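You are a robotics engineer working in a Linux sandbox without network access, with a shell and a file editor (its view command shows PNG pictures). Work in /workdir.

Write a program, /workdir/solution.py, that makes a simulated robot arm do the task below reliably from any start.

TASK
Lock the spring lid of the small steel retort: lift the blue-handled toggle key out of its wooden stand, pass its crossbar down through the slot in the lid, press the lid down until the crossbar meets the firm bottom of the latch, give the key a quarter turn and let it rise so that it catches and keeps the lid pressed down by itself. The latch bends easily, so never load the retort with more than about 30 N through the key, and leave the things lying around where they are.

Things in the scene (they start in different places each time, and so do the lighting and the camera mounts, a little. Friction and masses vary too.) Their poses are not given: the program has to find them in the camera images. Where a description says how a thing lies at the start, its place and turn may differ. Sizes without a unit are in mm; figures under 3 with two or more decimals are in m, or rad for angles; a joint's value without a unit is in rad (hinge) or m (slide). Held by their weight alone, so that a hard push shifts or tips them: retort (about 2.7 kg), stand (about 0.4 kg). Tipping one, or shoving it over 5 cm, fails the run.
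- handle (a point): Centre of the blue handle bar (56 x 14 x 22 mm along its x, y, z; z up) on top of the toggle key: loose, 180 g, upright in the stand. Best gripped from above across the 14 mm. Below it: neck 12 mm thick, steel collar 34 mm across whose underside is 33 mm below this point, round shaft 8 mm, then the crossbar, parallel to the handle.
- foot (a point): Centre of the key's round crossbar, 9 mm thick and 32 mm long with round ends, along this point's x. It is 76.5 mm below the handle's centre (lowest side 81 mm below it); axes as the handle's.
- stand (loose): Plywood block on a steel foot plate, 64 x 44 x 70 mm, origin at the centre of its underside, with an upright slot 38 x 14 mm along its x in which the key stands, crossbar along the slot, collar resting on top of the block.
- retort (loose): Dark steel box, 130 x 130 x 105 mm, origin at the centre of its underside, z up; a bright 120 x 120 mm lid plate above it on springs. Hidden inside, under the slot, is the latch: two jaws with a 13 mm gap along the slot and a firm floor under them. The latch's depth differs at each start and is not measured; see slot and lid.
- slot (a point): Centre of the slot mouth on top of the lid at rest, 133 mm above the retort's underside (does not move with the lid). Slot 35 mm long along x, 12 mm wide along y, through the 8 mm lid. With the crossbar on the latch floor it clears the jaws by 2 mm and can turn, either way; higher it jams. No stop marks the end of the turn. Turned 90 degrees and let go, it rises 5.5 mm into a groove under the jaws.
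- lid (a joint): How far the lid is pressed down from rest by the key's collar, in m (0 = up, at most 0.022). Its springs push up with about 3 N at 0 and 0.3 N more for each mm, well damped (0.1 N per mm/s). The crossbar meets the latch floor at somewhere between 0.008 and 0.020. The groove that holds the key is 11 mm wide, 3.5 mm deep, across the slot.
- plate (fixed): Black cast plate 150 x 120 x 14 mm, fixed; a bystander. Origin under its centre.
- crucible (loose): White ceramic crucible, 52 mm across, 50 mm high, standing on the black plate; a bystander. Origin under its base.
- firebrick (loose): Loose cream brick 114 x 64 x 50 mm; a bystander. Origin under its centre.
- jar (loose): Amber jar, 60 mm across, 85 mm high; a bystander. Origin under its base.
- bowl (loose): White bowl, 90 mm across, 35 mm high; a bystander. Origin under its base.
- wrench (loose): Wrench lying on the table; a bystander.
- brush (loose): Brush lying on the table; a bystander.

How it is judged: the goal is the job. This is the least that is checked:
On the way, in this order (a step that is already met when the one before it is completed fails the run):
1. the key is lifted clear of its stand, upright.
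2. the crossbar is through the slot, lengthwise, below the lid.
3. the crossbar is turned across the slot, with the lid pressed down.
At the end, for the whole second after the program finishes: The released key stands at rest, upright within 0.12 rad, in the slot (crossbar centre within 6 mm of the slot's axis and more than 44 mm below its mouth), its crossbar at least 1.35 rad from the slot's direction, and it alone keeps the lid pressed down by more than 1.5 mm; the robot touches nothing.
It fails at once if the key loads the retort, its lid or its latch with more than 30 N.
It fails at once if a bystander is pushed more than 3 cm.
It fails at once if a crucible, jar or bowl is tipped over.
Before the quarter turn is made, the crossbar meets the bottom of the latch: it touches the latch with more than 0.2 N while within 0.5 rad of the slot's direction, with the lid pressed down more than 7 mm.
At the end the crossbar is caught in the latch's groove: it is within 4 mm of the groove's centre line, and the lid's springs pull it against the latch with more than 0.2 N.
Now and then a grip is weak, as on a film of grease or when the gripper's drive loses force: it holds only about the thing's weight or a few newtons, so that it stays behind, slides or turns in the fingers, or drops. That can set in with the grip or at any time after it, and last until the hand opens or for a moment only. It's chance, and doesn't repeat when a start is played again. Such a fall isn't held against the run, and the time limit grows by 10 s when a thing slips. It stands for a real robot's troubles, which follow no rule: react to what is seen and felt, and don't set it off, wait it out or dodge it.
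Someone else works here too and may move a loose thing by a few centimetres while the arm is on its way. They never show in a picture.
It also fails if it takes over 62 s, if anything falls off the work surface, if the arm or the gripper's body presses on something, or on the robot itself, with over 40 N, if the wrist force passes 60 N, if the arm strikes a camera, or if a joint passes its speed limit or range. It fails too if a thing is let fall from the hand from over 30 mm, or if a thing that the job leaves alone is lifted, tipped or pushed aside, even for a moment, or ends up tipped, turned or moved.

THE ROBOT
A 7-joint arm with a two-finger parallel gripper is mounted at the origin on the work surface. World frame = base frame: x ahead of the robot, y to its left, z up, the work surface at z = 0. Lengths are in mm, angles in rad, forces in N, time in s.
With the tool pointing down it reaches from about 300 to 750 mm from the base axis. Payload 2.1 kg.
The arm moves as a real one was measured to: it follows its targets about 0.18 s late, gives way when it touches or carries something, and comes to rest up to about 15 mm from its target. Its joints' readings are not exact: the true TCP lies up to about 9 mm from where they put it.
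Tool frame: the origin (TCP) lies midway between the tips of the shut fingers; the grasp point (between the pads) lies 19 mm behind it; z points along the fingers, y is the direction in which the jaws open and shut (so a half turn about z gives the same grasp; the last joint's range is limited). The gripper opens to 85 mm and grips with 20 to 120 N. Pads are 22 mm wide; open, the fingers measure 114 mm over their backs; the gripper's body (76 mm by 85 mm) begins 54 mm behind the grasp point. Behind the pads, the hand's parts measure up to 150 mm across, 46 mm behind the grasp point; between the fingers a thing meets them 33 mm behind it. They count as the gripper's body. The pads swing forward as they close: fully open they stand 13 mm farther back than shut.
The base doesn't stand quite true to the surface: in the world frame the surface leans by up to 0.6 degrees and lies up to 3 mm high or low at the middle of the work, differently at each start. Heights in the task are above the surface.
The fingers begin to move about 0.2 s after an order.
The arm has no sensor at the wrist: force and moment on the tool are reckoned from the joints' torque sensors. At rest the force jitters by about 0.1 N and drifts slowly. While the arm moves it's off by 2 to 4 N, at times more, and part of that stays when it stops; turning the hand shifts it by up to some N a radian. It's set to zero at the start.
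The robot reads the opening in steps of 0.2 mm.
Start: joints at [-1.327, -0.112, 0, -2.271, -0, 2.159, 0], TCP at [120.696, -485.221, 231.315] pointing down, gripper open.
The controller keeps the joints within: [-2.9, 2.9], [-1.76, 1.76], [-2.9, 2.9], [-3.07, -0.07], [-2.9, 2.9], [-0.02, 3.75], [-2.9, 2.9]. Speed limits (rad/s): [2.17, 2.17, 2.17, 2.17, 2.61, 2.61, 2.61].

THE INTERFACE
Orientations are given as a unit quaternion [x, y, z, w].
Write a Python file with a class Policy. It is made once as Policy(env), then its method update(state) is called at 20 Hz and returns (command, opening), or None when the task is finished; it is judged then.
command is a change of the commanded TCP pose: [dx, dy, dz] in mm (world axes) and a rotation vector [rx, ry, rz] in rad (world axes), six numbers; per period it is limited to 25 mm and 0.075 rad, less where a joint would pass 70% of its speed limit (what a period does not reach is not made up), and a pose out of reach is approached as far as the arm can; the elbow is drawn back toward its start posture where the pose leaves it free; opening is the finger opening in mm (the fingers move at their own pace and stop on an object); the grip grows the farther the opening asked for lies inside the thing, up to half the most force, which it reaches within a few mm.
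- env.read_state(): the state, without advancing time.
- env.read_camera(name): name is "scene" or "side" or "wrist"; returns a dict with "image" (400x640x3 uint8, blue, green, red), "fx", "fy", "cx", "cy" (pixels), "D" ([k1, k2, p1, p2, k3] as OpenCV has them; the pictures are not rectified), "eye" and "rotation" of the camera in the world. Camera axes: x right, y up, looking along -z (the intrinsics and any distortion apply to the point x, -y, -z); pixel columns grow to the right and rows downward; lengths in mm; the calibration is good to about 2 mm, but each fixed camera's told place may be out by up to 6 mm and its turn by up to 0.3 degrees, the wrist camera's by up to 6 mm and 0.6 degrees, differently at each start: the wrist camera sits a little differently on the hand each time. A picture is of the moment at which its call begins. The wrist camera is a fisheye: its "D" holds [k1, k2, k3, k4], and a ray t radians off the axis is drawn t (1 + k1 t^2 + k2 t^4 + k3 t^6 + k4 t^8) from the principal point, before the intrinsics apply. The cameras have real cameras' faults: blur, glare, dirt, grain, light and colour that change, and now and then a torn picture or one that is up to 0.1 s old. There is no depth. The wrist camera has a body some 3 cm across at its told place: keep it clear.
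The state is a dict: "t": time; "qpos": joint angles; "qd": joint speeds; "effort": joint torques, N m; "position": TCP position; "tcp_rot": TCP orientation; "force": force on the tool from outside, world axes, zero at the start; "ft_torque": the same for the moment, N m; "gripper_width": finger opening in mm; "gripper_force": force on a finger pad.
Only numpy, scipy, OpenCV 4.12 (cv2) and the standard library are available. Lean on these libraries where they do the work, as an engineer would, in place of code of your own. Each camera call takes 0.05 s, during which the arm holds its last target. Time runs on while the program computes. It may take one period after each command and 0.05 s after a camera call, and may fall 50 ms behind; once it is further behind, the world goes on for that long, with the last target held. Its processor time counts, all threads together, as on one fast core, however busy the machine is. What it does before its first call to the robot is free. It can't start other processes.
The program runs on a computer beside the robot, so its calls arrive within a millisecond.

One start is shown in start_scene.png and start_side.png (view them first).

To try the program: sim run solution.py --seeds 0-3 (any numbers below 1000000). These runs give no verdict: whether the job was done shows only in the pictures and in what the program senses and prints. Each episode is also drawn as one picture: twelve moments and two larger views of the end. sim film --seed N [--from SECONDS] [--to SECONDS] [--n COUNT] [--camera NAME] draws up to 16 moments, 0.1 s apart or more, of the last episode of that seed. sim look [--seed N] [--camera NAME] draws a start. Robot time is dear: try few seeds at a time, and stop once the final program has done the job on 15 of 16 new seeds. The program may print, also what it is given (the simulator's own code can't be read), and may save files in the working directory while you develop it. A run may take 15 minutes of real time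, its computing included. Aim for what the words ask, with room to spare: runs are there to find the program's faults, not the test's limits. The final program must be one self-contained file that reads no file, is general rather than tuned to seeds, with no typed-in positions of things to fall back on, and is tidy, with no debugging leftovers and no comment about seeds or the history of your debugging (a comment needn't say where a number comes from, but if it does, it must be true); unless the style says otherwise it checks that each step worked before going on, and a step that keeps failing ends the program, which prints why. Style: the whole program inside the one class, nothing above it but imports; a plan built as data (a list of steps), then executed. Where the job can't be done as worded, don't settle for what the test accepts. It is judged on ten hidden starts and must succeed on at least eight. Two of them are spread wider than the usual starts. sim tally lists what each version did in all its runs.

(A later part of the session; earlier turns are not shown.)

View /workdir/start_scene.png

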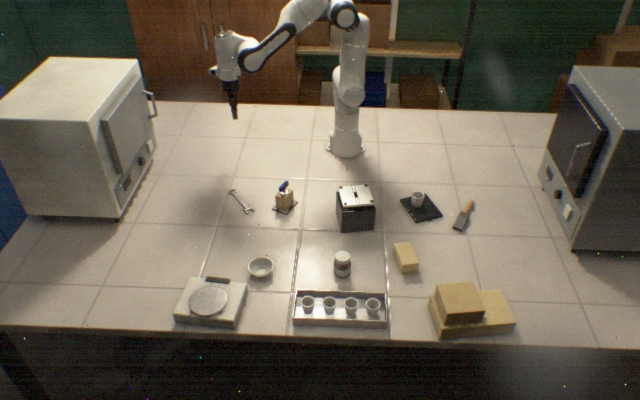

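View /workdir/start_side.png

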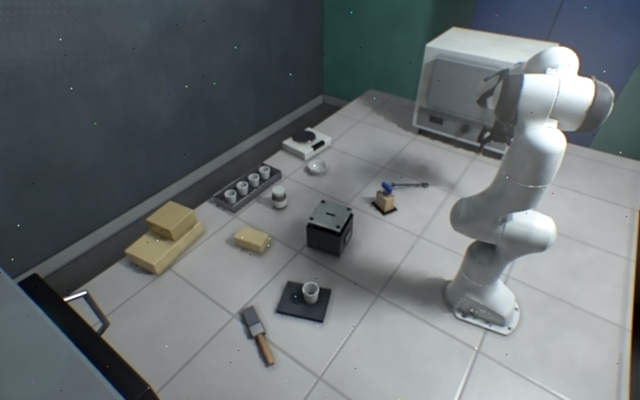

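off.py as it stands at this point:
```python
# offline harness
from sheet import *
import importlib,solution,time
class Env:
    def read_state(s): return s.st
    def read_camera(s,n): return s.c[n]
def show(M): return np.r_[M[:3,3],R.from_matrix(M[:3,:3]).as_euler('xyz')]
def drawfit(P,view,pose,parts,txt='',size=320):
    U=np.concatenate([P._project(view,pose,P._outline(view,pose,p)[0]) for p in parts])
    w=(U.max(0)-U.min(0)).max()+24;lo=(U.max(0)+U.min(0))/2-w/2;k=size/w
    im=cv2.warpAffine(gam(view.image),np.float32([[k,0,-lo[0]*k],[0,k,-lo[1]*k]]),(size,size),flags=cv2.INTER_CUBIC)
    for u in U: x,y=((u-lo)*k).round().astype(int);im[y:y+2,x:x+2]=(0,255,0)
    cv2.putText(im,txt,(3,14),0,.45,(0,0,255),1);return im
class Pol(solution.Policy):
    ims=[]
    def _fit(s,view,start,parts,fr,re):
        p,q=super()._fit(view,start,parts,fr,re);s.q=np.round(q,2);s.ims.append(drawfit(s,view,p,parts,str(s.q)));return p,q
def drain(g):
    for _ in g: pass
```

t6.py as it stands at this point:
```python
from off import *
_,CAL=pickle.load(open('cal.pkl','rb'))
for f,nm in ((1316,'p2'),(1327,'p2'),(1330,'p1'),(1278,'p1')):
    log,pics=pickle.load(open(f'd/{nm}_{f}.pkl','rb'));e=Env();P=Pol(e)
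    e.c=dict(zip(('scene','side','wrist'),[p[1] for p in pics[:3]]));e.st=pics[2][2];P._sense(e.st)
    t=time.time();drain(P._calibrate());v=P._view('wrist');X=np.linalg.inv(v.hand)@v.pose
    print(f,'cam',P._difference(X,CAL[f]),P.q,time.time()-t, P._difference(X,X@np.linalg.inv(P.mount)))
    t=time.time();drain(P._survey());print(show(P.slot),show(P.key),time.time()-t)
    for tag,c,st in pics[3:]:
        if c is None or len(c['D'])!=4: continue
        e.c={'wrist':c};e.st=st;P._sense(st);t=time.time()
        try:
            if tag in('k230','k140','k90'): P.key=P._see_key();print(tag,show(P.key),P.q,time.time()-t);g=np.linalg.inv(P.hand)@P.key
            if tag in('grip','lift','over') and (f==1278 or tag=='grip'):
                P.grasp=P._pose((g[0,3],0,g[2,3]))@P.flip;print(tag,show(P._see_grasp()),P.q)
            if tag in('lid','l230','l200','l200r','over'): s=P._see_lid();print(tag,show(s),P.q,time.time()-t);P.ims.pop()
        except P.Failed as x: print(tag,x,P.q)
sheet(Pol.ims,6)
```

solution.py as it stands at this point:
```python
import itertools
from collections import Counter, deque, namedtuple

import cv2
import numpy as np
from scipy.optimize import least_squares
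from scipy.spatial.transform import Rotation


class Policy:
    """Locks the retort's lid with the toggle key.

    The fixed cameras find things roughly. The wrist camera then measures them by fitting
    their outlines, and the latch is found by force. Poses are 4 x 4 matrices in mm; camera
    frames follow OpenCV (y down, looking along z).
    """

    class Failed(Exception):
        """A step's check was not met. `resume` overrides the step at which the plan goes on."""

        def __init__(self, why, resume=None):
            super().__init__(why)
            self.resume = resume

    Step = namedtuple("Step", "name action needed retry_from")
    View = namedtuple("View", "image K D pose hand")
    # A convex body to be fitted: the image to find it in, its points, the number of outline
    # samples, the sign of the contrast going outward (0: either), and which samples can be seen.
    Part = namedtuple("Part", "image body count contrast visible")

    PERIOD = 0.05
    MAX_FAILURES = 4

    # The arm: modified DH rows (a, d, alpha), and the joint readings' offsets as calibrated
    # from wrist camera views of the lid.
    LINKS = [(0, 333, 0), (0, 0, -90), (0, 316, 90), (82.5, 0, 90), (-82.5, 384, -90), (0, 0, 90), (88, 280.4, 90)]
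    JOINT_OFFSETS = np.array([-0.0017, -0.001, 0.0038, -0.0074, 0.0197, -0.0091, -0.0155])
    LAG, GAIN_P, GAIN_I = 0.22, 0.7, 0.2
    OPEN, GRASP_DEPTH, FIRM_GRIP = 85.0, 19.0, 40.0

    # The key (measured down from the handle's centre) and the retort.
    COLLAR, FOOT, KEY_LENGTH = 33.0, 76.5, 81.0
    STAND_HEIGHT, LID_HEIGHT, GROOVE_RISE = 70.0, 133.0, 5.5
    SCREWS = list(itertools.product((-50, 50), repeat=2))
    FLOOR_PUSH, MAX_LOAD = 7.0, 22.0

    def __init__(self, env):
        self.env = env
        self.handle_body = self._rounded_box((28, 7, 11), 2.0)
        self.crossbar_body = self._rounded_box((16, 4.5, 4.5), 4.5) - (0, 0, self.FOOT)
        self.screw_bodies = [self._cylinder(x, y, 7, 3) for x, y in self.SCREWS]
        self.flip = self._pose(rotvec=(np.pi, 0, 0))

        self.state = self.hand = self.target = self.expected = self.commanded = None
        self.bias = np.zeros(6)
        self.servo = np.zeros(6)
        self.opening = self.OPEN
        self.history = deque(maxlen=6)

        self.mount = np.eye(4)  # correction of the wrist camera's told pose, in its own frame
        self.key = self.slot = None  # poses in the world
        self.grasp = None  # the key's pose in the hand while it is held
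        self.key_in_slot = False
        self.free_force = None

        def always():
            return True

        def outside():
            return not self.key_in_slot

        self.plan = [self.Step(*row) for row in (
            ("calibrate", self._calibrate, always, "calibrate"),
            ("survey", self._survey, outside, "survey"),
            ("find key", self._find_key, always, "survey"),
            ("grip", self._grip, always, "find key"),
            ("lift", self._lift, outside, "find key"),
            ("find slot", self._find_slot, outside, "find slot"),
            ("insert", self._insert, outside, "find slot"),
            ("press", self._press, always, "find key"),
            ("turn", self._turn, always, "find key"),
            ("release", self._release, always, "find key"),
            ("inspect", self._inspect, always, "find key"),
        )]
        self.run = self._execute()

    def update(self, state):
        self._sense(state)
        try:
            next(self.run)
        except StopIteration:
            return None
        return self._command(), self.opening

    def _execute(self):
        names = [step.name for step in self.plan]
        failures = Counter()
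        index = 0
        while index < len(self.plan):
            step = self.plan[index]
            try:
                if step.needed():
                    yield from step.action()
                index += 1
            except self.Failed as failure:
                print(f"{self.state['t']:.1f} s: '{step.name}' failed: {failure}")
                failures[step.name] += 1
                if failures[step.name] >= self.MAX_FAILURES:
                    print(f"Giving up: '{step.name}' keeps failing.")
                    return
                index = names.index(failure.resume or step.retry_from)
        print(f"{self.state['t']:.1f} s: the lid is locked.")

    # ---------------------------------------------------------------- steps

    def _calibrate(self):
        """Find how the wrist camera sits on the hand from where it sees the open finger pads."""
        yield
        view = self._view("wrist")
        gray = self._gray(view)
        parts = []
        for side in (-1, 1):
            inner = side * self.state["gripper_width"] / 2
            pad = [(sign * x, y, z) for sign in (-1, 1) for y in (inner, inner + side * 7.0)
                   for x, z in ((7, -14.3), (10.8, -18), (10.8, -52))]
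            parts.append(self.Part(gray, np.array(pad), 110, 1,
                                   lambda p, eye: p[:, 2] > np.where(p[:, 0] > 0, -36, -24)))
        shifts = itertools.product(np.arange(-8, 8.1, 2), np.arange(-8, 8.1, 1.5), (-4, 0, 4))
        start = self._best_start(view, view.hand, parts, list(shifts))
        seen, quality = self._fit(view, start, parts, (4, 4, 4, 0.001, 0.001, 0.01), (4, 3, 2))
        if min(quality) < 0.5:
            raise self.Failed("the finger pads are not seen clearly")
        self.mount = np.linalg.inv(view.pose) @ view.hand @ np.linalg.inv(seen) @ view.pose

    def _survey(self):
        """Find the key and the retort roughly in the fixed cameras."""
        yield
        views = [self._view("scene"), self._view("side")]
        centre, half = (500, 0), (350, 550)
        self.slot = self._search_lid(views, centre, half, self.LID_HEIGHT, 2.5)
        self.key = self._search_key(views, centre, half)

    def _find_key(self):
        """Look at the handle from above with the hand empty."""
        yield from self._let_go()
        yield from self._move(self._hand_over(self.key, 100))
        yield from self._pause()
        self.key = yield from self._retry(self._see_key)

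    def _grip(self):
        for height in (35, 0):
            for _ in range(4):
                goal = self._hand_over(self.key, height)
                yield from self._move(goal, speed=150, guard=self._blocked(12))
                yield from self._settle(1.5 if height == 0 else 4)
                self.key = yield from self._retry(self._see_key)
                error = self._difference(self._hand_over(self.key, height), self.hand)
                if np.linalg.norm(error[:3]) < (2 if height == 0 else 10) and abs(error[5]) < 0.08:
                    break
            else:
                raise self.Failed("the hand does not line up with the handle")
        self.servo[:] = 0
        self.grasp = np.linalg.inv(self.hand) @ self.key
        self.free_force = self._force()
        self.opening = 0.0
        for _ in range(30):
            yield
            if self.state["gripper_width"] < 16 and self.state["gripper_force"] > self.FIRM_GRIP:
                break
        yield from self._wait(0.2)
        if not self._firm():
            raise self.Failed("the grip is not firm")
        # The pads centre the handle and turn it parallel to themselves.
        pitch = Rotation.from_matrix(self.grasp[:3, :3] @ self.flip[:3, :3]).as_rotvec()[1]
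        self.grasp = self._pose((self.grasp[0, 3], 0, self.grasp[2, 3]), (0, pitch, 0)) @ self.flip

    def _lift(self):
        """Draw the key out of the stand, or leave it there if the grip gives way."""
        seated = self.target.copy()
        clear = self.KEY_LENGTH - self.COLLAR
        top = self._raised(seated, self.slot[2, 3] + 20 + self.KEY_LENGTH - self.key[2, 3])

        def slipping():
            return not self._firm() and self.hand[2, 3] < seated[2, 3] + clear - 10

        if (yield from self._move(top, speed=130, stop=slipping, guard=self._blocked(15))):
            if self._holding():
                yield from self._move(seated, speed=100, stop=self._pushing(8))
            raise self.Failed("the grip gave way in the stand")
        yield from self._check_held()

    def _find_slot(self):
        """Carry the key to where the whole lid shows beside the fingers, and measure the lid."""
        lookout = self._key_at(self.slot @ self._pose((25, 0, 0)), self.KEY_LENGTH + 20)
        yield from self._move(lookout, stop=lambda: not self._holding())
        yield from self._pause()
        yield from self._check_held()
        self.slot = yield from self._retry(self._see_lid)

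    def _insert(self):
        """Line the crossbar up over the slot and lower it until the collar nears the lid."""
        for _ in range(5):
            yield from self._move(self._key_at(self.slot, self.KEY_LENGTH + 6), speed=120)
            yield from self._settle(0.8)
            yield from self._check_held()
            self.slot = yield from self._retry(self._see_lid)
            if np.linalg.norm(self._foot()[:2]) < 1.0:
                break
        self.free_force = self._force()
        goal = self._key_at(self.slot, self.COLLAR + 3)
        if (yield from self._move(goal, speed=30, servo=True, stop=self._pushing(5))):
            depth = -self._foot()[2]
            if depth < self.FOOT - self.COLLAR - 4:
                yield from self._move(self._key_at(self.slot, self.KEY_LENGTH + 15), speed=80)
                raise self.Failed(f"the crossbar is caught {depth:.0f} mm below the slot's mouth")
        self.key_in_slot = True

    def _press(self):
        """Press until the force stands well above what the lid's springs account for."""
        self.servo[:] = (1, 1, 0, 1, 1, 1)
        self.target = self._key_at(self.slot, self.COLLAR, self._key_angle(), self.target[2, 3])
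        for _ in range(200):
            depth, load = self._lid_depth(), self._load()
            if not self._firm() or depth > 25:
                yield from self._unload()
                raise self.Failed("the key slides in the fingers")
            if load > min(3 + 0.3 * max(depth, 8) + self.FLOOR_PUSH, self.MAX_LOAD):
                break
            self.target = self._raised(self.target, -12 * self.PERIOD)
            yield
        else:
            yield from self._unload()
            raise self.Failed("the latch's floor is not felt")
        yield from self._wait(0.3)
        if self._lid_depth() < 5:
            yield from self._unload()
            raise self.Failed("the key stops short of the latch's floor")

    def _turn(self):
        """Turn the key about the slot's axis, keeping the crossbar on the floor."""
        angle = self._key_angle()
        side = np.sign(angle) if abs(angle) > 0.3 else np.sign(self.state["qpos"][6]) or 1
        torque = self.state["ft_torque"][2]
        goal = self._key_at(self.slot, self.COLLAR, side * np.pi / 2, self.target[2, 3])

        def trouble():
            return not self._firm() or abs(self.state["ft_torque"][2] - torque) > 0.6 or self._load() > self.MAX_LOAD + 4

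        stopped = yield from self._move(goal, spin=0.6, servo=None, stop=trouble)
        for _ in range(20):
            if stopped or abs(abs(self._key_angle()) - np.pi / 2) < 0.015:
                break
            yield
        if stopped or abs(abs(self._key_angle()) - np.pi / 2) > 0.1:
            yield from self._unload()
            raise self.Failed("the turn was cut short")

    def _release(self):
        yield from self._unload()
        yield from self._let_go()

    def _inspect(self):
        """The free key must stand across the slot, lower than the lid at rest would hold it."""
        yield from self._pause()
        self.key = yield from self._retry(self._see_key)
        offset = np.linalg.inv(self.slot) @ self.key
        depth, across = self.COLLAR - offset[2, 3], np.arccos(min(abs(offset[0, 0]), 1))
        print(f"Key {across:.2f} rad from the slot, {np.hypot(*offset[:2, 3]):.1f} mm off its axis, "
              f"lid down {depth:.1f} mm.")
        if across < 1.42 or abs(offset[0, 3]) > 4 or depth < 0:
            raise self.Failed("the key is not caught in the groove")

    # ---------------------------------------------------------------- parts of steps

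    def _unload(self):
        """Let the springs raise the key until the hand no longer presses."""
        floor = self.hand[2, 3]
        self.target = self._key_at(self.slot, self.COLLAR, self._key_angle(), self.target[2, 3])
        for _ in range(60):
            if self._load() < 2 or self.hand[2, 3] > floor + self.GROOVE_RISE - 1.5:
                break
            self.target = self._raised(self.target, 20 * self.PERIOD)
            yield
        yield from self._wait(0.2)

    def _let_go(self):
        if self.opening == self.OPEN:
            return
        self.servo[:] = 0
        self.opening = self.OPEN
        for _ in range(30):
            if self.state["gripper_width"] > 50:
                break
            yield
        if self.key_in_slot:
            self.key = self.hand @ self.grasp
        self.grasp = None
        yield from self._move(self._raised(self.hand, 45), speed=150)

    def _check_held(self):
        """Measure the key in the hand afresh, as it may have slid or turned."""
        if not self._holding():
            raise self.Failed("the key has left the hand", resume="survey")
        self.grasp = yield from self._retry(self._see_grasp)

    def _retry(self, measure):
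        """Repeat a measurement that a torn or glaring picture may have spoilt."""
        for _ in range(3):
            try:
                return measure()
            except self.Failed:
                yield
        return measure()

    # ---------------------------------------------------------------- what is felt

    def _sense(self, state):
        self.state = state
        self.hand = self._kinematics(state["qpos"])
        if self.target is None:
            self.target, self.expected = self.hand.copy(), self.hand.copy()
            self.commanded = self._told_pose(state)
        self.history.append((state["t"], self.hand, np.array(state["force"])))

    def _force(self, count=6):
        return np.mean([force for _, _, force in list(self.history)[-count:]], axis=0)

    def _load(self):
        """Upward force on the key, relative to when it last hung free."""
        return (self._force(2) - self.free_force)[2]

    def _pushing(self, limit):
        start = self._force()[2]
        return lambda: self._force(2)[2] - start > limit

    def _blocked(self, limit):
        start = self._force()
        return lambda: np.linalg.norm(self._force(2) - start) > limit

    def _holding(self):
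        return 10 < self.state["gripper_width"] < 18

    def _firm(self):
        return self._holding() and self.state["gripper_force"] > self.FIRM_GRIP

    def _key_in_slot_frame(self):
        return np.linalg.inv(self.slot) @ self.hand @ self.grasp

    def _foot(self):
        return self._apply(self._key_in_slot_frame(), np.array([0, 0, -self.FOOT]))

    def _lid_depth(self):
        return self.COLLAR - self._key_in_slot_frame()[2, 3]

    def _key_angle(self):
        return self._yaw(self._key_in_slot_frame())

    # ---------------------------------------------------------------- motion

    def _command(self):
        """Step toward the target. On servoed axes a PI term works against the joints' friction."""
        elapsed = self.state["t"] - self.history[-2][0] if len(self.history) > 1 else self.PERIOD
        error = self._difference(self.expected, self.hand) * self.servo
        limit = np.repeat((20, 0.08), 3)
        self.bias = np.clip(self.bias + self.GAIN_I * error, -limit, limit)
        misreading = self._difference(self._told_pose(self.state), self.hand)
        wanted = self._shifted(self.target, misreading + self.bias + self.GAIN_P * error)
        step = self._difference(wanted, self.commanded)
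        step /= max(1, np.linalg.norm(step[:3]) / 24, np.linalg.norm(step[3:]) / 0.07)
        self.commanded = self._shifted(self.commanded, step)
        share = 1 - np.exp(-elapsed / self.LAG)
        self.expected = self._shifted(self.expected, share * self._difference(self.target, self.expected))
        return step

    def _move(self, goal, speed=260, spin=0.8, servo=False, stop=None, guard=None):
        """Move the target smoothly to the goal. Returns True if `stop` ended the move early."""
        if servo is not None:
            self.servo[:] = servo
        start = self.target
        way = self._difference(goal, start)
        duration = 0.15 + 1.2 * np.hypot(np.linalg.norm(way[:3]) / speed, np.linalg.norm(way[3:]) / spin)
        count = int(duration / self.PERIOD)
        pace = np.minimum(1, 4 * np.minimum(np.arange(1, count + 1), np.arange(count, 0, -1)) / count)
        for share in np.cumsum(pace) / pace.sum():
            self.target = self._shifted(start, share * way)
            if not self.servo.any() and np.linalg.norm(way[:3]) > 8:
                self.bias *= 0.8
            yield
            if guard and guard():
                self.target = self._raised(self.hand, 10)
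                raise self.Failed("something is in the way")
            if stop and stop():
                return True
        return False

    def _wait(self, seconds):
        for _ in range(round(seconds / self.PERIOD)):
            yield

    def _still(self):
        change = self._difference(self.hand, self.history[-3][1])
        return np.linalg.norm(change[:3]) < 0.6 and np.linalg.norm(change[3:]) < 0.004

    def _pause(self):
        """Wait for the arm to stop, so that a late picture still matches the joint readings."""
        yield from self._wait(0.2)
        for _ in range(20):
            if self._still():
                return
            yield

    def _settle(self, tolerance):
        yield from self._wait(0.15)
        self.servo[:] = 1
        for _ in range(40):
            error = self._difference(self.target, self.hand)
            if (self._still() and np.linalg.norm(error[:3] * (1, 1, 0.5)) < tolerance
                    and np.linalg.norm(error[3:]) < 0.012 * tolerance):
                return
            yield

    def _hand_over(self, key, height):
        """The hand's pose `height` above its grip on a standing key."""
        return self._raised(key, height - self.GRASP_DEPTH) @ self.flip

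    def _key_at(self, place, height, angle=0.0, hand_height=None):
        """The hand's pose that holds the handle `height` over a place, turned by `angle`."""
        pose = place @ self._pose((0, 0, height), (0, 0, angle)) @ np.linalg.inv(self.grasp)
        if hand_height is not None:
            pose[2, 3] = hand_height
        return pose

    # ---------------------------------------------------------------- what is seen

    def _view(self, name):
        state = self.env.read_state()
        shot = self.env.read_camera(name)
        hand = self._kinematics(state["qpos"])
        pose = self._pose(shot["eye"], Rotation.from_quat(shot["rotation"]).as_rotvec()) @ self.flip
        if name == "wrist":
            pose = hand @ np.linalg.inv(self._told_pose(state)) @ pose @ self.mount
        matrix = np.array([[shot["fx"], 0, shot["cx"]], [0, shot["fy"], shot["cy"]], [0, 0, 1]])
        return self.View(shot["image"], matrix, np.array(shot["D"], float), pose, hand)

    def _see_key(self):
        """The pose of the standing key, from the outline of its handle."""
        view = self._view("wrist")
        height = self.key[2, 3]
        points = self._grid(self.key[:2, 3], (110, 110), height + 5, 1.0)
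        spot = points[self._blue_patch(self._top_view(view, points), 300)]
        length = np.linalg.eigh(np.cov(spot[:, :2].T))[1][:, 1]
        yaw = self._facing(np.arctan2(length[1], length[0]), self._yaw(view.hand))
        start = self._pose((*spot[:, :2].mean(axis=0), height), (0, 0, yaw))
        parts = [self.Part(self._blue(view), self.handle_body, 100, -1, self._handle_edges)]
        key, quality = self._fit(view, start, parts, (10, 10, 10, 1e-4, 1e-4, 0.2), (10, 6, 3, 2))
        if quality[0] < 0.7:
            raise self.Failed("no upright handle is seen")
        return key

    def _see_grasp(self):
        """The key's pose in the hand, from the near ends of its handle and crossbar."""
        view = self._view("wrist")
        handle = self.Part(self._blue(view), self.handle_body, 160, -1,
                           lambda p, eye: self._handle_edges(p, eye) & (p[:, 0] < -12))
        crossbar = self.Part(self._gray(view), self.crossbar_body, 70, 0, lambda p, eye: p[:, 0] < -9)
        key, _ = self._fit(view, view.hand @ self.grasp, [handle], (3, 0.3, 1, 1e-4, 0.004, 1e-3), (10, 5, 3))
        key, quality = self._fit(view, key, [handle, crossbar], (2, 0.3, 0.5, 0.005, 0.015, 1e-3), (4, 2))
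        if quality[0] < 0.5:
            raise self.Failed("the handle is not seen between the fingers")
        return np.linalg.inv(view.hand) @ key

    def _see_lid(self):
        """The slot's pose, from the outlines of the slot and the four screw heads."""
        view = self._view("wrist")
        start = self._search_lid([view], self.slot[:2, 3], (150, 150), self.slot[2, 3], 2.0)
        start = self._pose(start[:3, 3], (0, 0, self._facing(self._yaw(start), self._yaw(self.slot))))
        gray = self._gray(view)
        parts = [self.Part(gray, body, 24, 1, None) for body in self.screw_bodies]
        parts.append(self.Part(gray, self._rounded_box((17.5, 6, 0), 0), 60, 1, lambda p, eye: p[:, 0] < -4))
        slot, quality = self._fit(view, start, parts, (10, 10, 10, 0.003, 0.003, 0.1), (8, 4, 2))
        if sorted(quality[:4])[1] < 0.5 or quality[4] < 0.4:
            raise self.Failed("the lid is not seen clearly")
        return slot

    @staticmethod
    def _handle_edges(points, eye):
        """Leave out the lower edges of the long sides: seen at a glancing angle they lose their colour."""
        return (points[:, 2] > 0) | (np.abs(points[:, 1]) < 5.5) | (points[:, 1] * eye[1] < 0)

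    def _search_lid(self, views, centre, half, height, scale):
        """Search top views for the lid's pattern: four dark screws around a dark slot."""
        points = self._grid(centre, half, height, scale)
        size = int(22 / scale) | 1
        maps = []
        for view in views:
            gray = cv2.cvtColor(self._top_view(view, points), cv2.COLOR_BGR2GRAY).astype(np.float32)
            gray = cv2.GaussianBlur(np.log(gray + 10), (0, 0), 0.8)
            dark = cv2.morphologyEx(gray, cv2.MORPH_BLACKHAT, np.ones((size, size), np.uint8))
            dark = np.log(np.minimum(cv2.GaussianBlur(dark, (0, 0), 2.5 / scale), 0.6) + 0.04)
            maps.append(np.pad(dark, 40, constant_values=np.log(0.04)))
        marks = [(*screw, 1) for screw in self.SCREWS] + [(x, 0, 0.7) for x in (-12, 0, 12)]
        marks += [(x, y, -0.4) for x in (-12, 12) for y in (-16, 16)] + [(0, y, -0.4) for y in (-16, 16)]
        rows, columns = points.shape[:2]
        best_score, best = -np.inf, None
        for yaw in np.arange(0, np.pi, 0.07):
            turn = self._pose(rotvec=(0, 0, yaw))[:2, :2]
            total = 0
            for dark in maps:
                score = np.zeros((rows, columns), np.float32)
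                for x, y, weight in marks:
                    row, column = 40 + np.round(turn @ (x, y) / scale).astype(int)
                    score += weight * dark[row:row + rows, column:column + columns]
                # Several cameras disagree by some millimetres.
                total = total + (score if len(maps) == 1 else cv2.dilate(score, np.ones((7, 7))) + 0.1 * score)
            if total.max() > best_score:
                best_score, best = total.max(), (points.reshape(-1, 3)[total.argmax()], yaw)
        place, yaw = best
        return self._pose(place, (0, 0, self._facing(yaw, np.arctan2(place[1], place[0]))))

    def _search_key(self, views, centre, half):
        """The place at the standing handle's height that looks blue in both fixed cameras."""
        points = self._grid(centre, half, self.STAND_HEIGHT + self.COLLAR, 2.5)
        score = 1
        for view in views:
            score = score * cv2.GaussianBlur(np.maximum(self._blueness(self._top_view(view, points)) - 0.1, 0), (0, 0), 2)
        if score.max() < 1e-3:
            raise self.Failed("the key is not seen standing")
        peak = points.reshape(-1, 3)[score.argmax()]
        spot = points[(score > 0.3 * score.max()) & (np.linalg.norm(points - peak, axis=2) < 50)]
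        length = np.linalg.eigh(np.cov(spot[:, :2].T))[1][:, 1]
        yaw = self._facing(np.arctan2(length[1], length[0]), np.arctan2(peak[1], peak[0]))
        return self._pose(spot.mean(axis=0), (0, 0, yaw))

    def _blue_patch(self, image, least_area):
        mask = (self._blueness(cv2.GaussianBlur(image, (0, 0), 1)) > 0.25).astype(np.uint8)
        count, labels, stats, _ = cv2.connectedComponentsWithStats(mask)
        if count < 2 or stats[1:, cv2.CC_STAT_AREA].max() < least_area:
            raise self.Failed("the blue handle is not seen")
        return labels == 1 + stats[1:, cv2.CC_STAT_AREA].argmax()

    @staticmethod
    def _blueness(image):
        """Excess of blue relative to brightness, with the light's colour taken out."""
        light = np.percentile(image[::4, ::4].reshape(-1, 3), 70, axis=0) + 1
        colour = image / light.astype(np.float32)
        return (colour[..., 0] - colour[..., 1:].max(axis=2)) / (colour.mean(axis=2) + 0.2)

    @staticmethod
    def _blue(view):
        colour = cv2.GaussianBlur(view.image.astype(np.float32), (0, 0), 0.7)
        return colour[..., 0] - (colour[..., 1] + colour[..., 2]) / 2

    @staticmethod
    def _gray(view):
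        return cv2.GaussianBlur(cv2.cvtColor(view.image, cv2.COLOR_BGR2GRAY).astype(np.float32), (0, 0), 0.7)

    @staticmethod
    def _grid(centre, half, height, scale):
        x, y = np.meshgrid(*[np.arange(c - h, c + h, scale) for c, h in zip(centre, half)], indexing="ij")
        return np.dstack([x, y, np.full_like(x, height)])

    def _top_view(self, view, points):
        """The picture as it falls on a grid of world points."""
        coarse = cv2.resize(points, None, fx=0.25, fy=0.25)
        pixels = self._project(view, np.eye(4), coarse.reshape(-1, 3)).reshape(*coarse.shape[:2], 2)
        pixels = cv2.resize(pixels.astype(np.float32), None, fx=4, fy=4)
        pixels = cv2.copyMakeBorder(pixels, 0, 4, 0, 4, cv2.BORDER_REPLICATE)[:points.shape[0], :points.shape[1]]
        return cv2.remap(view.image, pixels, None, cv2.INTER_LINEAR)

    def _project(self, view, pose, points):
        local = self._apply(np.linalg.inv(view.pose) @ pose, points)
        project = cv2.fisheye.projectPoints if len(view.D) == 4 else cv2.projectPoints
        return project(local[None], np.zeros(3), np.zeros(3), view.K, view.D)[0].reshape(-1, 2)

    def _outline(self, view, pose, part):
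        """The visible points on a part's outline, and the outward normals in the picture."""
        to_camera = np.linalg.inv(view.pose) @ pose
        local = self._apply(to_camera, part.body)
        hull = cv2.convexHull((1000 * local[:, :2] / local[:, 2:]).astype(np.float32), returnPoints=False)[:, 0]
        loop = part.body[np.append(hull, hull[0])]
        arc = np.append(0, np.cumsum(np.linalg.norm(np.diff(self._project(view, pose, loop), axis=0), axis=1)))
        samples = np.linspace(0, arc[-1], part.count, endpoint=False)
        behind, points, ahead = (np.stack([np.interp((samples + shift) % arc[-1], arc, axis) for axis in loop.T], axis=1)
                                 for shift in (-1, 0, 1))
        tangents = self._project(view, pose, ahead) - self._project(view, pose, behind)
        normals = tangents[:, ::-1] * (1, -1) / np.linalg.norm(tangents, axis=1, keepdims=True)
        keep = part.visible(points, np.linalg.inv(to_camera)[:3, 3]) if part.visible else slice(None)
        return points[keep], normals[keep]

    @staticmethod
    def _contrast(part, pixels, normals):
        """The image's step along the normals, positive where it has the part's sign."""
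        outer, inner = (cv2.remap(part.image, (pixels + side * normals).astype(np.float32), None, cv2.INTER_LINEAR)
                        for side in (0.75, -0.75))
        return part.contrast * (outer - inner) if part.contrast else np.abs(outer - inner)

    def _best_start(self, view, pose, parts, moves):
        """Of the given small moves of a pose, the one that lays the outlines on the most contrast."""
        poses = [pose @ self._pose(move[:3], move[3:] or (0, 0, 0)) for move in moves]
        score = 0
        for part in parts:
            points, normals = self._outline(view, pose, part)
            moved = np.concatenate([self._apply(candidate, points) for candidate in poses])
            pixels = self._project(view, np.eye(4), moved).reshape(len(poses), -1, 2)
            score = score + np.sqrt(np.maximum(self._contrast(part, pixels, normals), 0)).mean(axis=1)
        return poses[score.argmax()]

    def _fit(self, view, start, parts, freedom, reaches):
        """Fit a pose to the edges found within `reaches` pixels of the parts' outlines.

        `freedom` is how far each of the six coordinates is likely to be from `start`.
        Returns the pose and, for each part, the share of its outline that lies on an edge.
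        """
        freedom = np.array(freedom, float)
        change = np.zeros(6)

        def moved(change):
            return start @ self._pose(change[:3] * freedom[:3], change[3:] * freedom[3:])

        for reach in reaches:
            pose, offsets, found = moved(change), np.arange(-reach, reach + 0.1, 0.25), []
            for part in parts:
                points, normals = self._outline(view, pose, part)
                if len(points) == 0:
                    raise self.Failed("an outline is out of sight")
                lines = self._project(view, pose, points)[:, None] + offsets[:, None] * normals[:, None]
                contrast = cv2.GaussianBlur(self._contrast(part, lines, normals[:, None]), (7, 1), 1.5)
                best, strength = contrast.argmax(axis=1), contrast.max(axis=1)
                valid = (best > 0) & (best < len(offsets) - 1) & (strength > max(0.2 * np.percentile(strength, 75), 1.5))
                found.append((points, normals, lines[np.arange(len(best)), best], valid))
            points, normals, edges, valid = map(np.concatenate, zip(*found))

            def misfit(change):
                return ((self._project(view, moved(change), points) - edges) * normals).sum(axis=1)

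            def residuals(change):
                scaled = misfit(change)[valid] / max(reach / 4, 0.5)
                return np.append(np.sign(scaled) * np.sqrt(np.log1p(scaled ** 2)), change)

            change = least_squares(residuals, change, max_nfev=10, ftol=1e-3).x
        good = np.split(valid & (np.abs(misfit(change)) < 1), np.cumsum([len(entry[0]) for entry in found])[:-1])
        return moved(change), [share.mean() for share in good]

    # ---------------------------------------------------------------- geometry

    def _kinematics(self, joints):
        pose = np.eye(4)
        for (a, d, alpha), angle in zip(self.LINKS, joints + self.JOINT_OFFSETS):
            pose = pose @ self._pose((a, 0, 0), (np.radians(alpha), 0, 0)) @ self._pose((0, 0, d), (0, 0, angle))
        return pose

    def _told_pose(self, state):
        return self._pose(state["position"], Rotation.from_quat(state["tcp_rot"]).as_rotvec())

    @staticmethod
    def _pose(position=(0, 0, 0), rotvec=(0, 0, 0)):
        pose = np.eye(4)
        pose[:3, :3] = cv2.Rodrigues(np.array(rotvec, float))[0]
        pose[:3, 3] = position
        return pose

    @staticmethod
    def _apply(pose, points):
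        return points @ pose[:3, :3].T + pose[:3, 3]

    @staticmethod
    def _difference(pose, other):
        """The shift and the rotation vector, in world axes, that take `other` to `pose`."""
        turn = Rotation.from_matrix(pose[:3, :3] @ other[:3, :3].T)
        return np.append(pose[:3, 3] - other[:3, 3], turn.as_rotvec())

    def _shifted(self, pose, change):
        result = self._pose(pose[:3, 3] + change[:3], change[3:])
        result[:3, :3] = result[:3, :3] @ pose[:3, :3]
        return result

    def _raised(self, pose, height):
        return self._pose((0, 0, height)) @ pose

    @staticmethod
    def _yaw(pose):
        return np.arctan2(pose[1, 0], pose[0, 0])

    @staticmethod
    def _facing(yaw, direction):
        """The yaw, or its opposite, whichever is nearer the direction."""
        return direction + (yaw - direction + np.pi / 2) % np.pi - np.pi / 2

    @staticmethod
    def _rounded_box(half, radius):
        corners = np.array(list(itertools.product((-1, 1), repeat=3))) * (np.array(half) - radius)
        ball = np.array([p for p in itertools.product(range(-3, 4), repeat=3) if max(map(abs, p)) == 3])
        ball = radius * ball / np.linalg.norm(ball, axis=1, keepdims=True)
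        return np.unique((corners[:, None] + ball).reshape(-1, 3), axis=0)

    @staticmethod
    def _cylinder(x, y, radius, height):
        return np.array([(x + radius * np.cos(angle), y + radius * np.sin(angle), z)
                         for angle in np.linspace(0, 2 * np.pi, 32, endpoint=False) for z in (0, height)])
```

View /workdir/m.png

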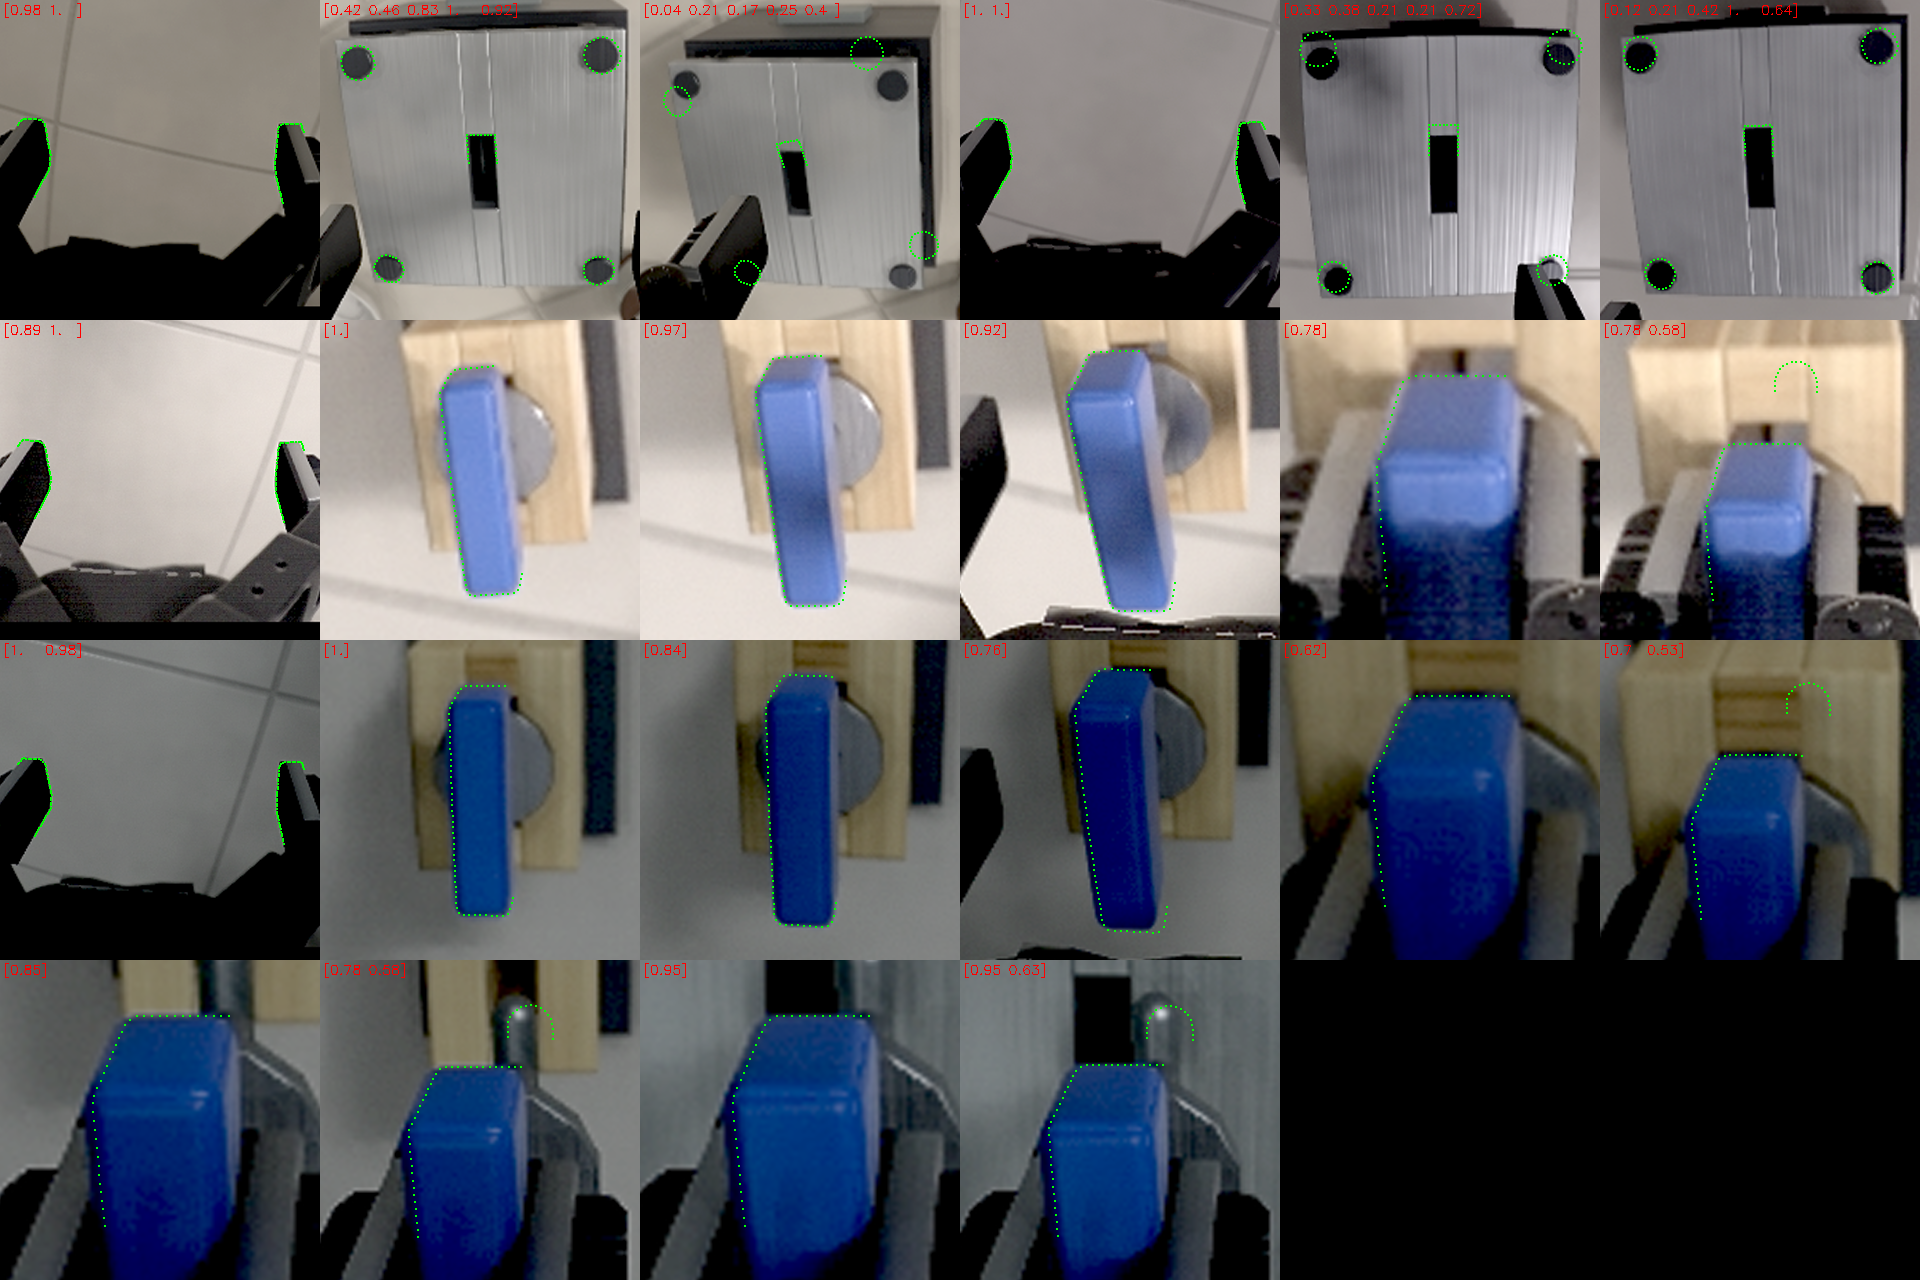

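```bash
cd /workdir; python3 - <<'E'
s=open('solution.py').read()
s=s.replace('''        slot, quality = self._fit(view, start, parts, (10, 10, 10, 0.003, 0.003, 0.1), (8, 4, 2))
''','''        moves = itertools.product(range(-6, 7, 2), range(-6, 7, 2), (-4, 0, 4), (0,), (0,), (-0.04, 0, 0.04))
        start = self._best_start(view, start, parts, list(moves))
        slot, quality = self._fit(view, start, parts, (10, 10, 10, 0.003, 0.003, 0.1), (5, 3, 2))
''')
s=s.replace("max_nfev=10, ftol=1e-3","method=\"lm\", max_nfev=80")
open('solution.py','w').write(s)
E
cat > t7.py <<'E'
exec(open('t6.py').read().replace("if tag in('lid','l230','l200','l200r','over')","if 0").replace("((1316,'p2'),(1327,'p2'),","(").replace("sheet(Pol.ims,6)",""))
E
python3 t6.py | grep -c clearly
for v in "colour[..., 0] / (colour.sum(axis=2) + 30) * 300" "(colour[..., 0] - (colour[..., 1] + colour[..., 2]) / 2) / (colour.mean(axis=2) + 0.3 * np.median(colour)) * 60" "(colour[..., 0] - (colour[..., 1] + colour[..., 2]) / 2) / np.sqrt(colour.mean(axis=2) + 5) * 8" "colour[..., 0] * 0.5 - (colour[..., 1] + colour[..., 2]) / 2"; do echo "== $v"; python3 - <<E
from off import *
def bl(view):
    colour = cv2.GaussianBlur(view.image.astype(np.float32), (0, 0), 0.7)
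    return $v
solution.Policy._blue=staticmethod(bl)
exec(open('t7.py').read())
E
done | grep -v -e cam -e '^\['
```

```text
1
== colour[..., 0] / (colour.sum(axis=2) + 30) * 300
k230 [ 490.159 -240.347   80.419   -0.      -0.       0.282] [0.97] 0.03530144691467285
k140 [ 483.473 -238.218   96.776    0.       0.       0.277] [0.92] 0.033631086349487305
k90 [ 481.25  -237.578  101.178    0.       0.       0.275] [0.86] 0.04470109939575195
grip [ 12.276  -0.042 -13.981   3.136   0.005   0.   ] [0.59 0.53]
k230 [ 601.864 -288.565   94.897    0.       0.      -0.11 ] [0.92] 0.03900146484375
k140 [ 600.649 -287.926   99.317    0.       0.      -0.077] [0.76] 0.04505419731140137
k90 [ 600.704 -286.731  100.938    0.      -0.      -0.103] [0.84] 0.045332908630371094
grip [  2.931  -0.558 -13.614  -3.137  -0.014   0.   ] [0.9  0.42]
lift [  3.553  -0.34  -13.458  -3.141   0.024  -0.   ] [0.92 0.58]
over [  2.906  -0.49  -13.598  -3.14    0.034   0.   ] [0.95 0.53]
== (colour[..., 0] - (colour[..., 1] + colour[..., 2]) / 2) / (colour.mean(axis=2) + 0.3 * np.median(colour)) * 60
k230 [ 484.6   -239.655   91.749    0.       0.       0.275] [0.95] 0.039226531982421875
k140 [ 482.991 -238.234   97.683    0.       0.       0.275] [0.92] 0.043599605560302734
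k90 [ 482.182 -237.725  100.372    0.      -0.       0.276] [0.84] 0.052742958068847656
grip [ 12.91   -0.311 -12.89    3.136   0.009   0.   ] [0.76 0.53]
k230 [ 602.062 -288.737   94.657    0.       0.      -0.11 ] [0.98] 0.04569578170776367
k140 [ 601.417 -287.975   98.192    0.       0.      -0.115] [0.81] 0.051120758056640625
k90 [ 600.259 -286.951  101.379    0.      -0.      -0.122] [0.79] 0.041815996170043945
grip [  2.399  -0.536 -14.69   -3.135  -0.015   0.   ] [0.85 0.42]
lift [  3.296  -0.395 -13.812  -3.141   0.026  -0.   ] [0.9  0.58]
over [  2.863  -0.467 -13.795  -3.141   0.036  -0.   ] [0.92 0.53]
== (colour[..., 0] - (colour[..., 1] + colour[..., 2]) / 2) / np.sqrt(colour.mean(axis=2) + 5) * 8
k230 [ 484.278 -239.615   92.55     0.       0.       0.275] [0.97] 0.03600454330444336
k140 [ 482.674 -238.209   98.224    0.       0.       0.275] [0.92] 0.03542208671569824
k90 [ 481.14  -237.64   101.459    0.       0.       0.274] [0.86] 0.0449981689453125
grip [ 12.373  -0.32  -13.955   3.133   0.001   0.   ] [0.8  0.53]
k230 [ 602.011 -288.654   94.878    0.       0.      -0.113] [1.] 0.037395477294921875
k140 [ 601.379 -287.989   98.345    0.       0.      -0.113] [0.83] 0.040694475173950195
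k90 [ 600.224 -286.896  101.542   -0.      -0.      -0.122] [0.81] 0.03895139694213867
grip [  2.364  -0.534 -14.788  -3.134  -0.015  -0.   ] [0.83 0.47]
lift [  3.212  -0.452 -13.883  -3.141   0.025  -0.   ] [0.95 0.63]
over [  2.898  -0.489 -13.821  -3.142   0.035  -0.   ] [0.92 0.58]
== colour[..., 0] * 0.5 - (colour[..., 1] + colour[..., 2]) / 2
k230 [ 482.316 -239.541   97.572    0.       0.       0.266] [1.] 0.02893662452697754
k140 [ 481.526 -238.391  100.449    0.       0.       0.266] [1.] 0.02985095977783203
k90 [ 481.95  -238.024  100.825    0.       0.       0.264] [0.92] 0.03634977340698242
grip [  9.1    -0.281 -13.378  -3.139   0.001   0.   ] [0.54 0.42]
k230 [ 601.797 -288.465   96.508    0.       0.      -0.117] [0.95] 0.03054356575012207
k140 [ 600.833 -287.903   99.922    0.       0.      -0.117] [0.89] 0.03400850296020508
k90 [ 598.974 -286.557  103.26    -0.      -0.      -0.138] [0.81] 0.03608560562133789
grip [  1.416  -0.692 -16.393  -3.135  -0.026   0.   ] [0.85 0.47]
lift [  2.286  -0.438 -16.04   -3.137   0.026   0.   ] [0.68 0.63]
over [  2.304  -0.511 -15.75    3.141   0.037  -0.   ] [0.65 0.58]
```

```bash
cd /workdir; python3 - <<'E'
s=open('solution.py').read()
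s=s.replace('''    # samples, the sign of the contrast going outward (0: either), and which samples can be seen.
    Part = namedtuple("Part", "image body count contrast visible")''','''    # samples, the sign of the contrast going outward (0: either), which samples can be seen,
    # and how many pixels inside the true outline the image's edge lies.
    Part = namedtuple("Part", "image body count contrast visible inset", defaults=(None, 0.0))''')
s=s.replace("100, -1, self._handle_edges)]","100, -1, self._handle_edges, 0.7)]").replace("(p[:, 0] < -12))","(p[:, 0] < -12), 0.7)")
s=s.replace("lines[np.arange(len(best)), best], valid","lines[np.arange(len(best)), best] + part.inset * normals, valid")
s=s.replace("24, 1, None)","24, 1)")
s=s.replace('''        key, _ = self._fit(view, view.hand @ self.grasp, [handle], (3, 0.3, 1, 1e-4, 0.004, 1e-3), (10, 5, 3))
        key, quality = self._fit(view, key, [handle, crossbar], (2, 0.3, 0.5, 0.005, 0.015, 1e-3), (4, 2))
''','''        key, quality = self._fit(view, view.hand @ self.grasp, [handle], (3, 0.3, 0.3, 1e-4, 1e-4, 1e-3), (10, 5, 3))
''')
open('solution.py','w').write(s)
E
python3 -c "
from off import *
exec(open('t7.py').read())" | grep -v -e cam -e '^\['
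cat > rec.py <<'E'

import pickle
_Base=Policy
class Policy(_Base):
    def __init__(s,env):
        s.log=[];s.pics=[];s.stepname='';s.id=None
        outer=s
        class Env:
            def read_state(e): return env.read_state()
            def read_camera(e,n):
                st=env.read_state();c=env.read_camera(n)
                if n=='scene' and outer.id is None: outer.id=int(c['eye'][2]*100)
                outer.pics.append((outer.stepname,c,st,dict(mount=outer.mount,key=outer.key,slot=outer.slot,grasp=outer.grasp)));return c
        super().__init__(Env())
        def wrap(st):
            def act():
                s.stepname=st.name;s.marks.append(f"{st.name}@{s.state['t']:.1f}");yield from st.action()
            return st._replace(action=act)
        s.marks=[];s.plan=[wrap(p) for p in s.plan]
    def update(s,st):
        r=super().update(st)
        s.log.append(dict(st,step=s.stepname,hand=s.hand,target=s.target,cmd=s.commanded,bias=s.bias.copy(),slot=s.slot,grasp=s.grasp,free=s.free_force))
        if r is None:
            print('id',s.id,' '.join(s.marks))
        if r is None or len(s.log)%40==0:
            f=open(f'/workdir/d/r_{s.id}.pkl','ab' if len(s.log)>40 else 'wb');pickle.dump((s.log[getattr(s,'n0',0):],s.pics),f);f.close();s.n0=len(s.log);s.pics=[]
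        return r
E
cat >> off.py <<'E'
def load(i):
    f=open(f'd/r_{i}.pkl','rb');L=[];P=[]
    while 1:
        try: a,b=pickle.load(f);L+=a;P+=b
        except EOFError: return L,P
def trace(i,t0=0,t1=99,k=2):
    L,_=load(i)
    for l in L[::k]:
        if not t0<=l['t']<=t1: continue
        e=(l['hand']-l['target'])[:3,3];s=f"{l['t']:5.2f} {l['step']:9s} z{l['hand'][2,3]:6.1f} e{e.round(1)} cz{l['cmd'][2,3]-l['position'][2]:5.1f} w{l['gripper_width']:.1f} g{l['gripper_force']:.0f} tz{l['ft_torque'][2]:.2f}"
        if l['grasp'] is not None and l['free'] is not None:
            M=np.linalg.inv(l['slot'])@l['hand']@l['grasp'];s+=f" foot{(M@[0,0,-76.5,1])[:3].round(1)} a{show(M)[3:]} F{(l['force']-l['free']).round(1)}"
        else: s+=f" F{l['force'].round(1)}"
        print(s)
E
cat > go.sh <<'E'
cat solution.py rec.py > dev.py; sim run dev.py --seeds $1
E
sh go.sh 1-2
```

```text
k230 [ 480.472 -239.325  102.778    0.       0.       0.269] [0.98] 0.028887271881103516
k140 [ 480.347 -238.446  102.813    0.       0.       0.269] [0.98] 0.02669978141784668
k90 [ 480.037 -237.875  103.478    0.       0.       0.267] [0.98] 0.03089427947998047
grip [ 10.875  -0.438 -16.463  -3.142   0.      0.   ] [0.8]
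k230 [ 599.684 -287.485  102.758    0.       0.      -0.118] [0.9] 0.029364824295043945
k140 [ 599.383 -287.614  102.916    0.       0.      -0.105] [0.78] 0.03802061080932617
k90 [ 599.142 -285.795  104.129   -0.      -0.      -0.103] [0.79] 0.03391742706298828
grip [  1.066  -0.757 -17.698   3.142   0.      0.   ] [0.65]
lift [  1.259  -1.062 -17.608   3.142   0.      0.   ] [0.78]
over [  1.196  -1.279 -17.567   3.142   0.      0.   ] [0.98]
seed 1: ran (29.1 s, 0.05 s of it while the program computed)
  peaks (forces smoothed over 0.04 s; joint_speed as a share of its limit): {'wrist_N': 14.57, 'joint_speed': 0.24}
  printed:
    Key 1.57 rad from the slot, 2.5 mm off its axis, lid down 6.8 mm.
    27.8 s: the lid is locked.
    id 127801 calibrate@0.0 survey@0.1 find key@0.1 grip@4.0 lift@8.2 find slot@9.4 insert@12.2 press@17.1 turn@21.1 release@24.6 inspect@27.4
seed 2: ran (27.25 s, 0.05 s of it while the program computed)
  peaks (forces smoothed over 0.04 s; joint_speed as a share of its limit): {'wrist_N': 11.51, 'joint_speed': 0.24}
  printed:
    Key 1.56 rad from the slot, 2.6 mm off its axis, lid down 5.2 mm.
    25.9 s: the lid is locked.
    id 131606 calibrate@0.0 survey@0.1 find key@0.1 grip@3.6 lift@7.3 find slot@8.7 insert@10.7 press@15.7 turn@19.2 release@22.8 inspect@25.5
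seed 1 drawn, picture: /workdir/pics/film_8_1.png
seed 2 drawn, picture: /workdir/pics/film_8_2.png
2 run
```

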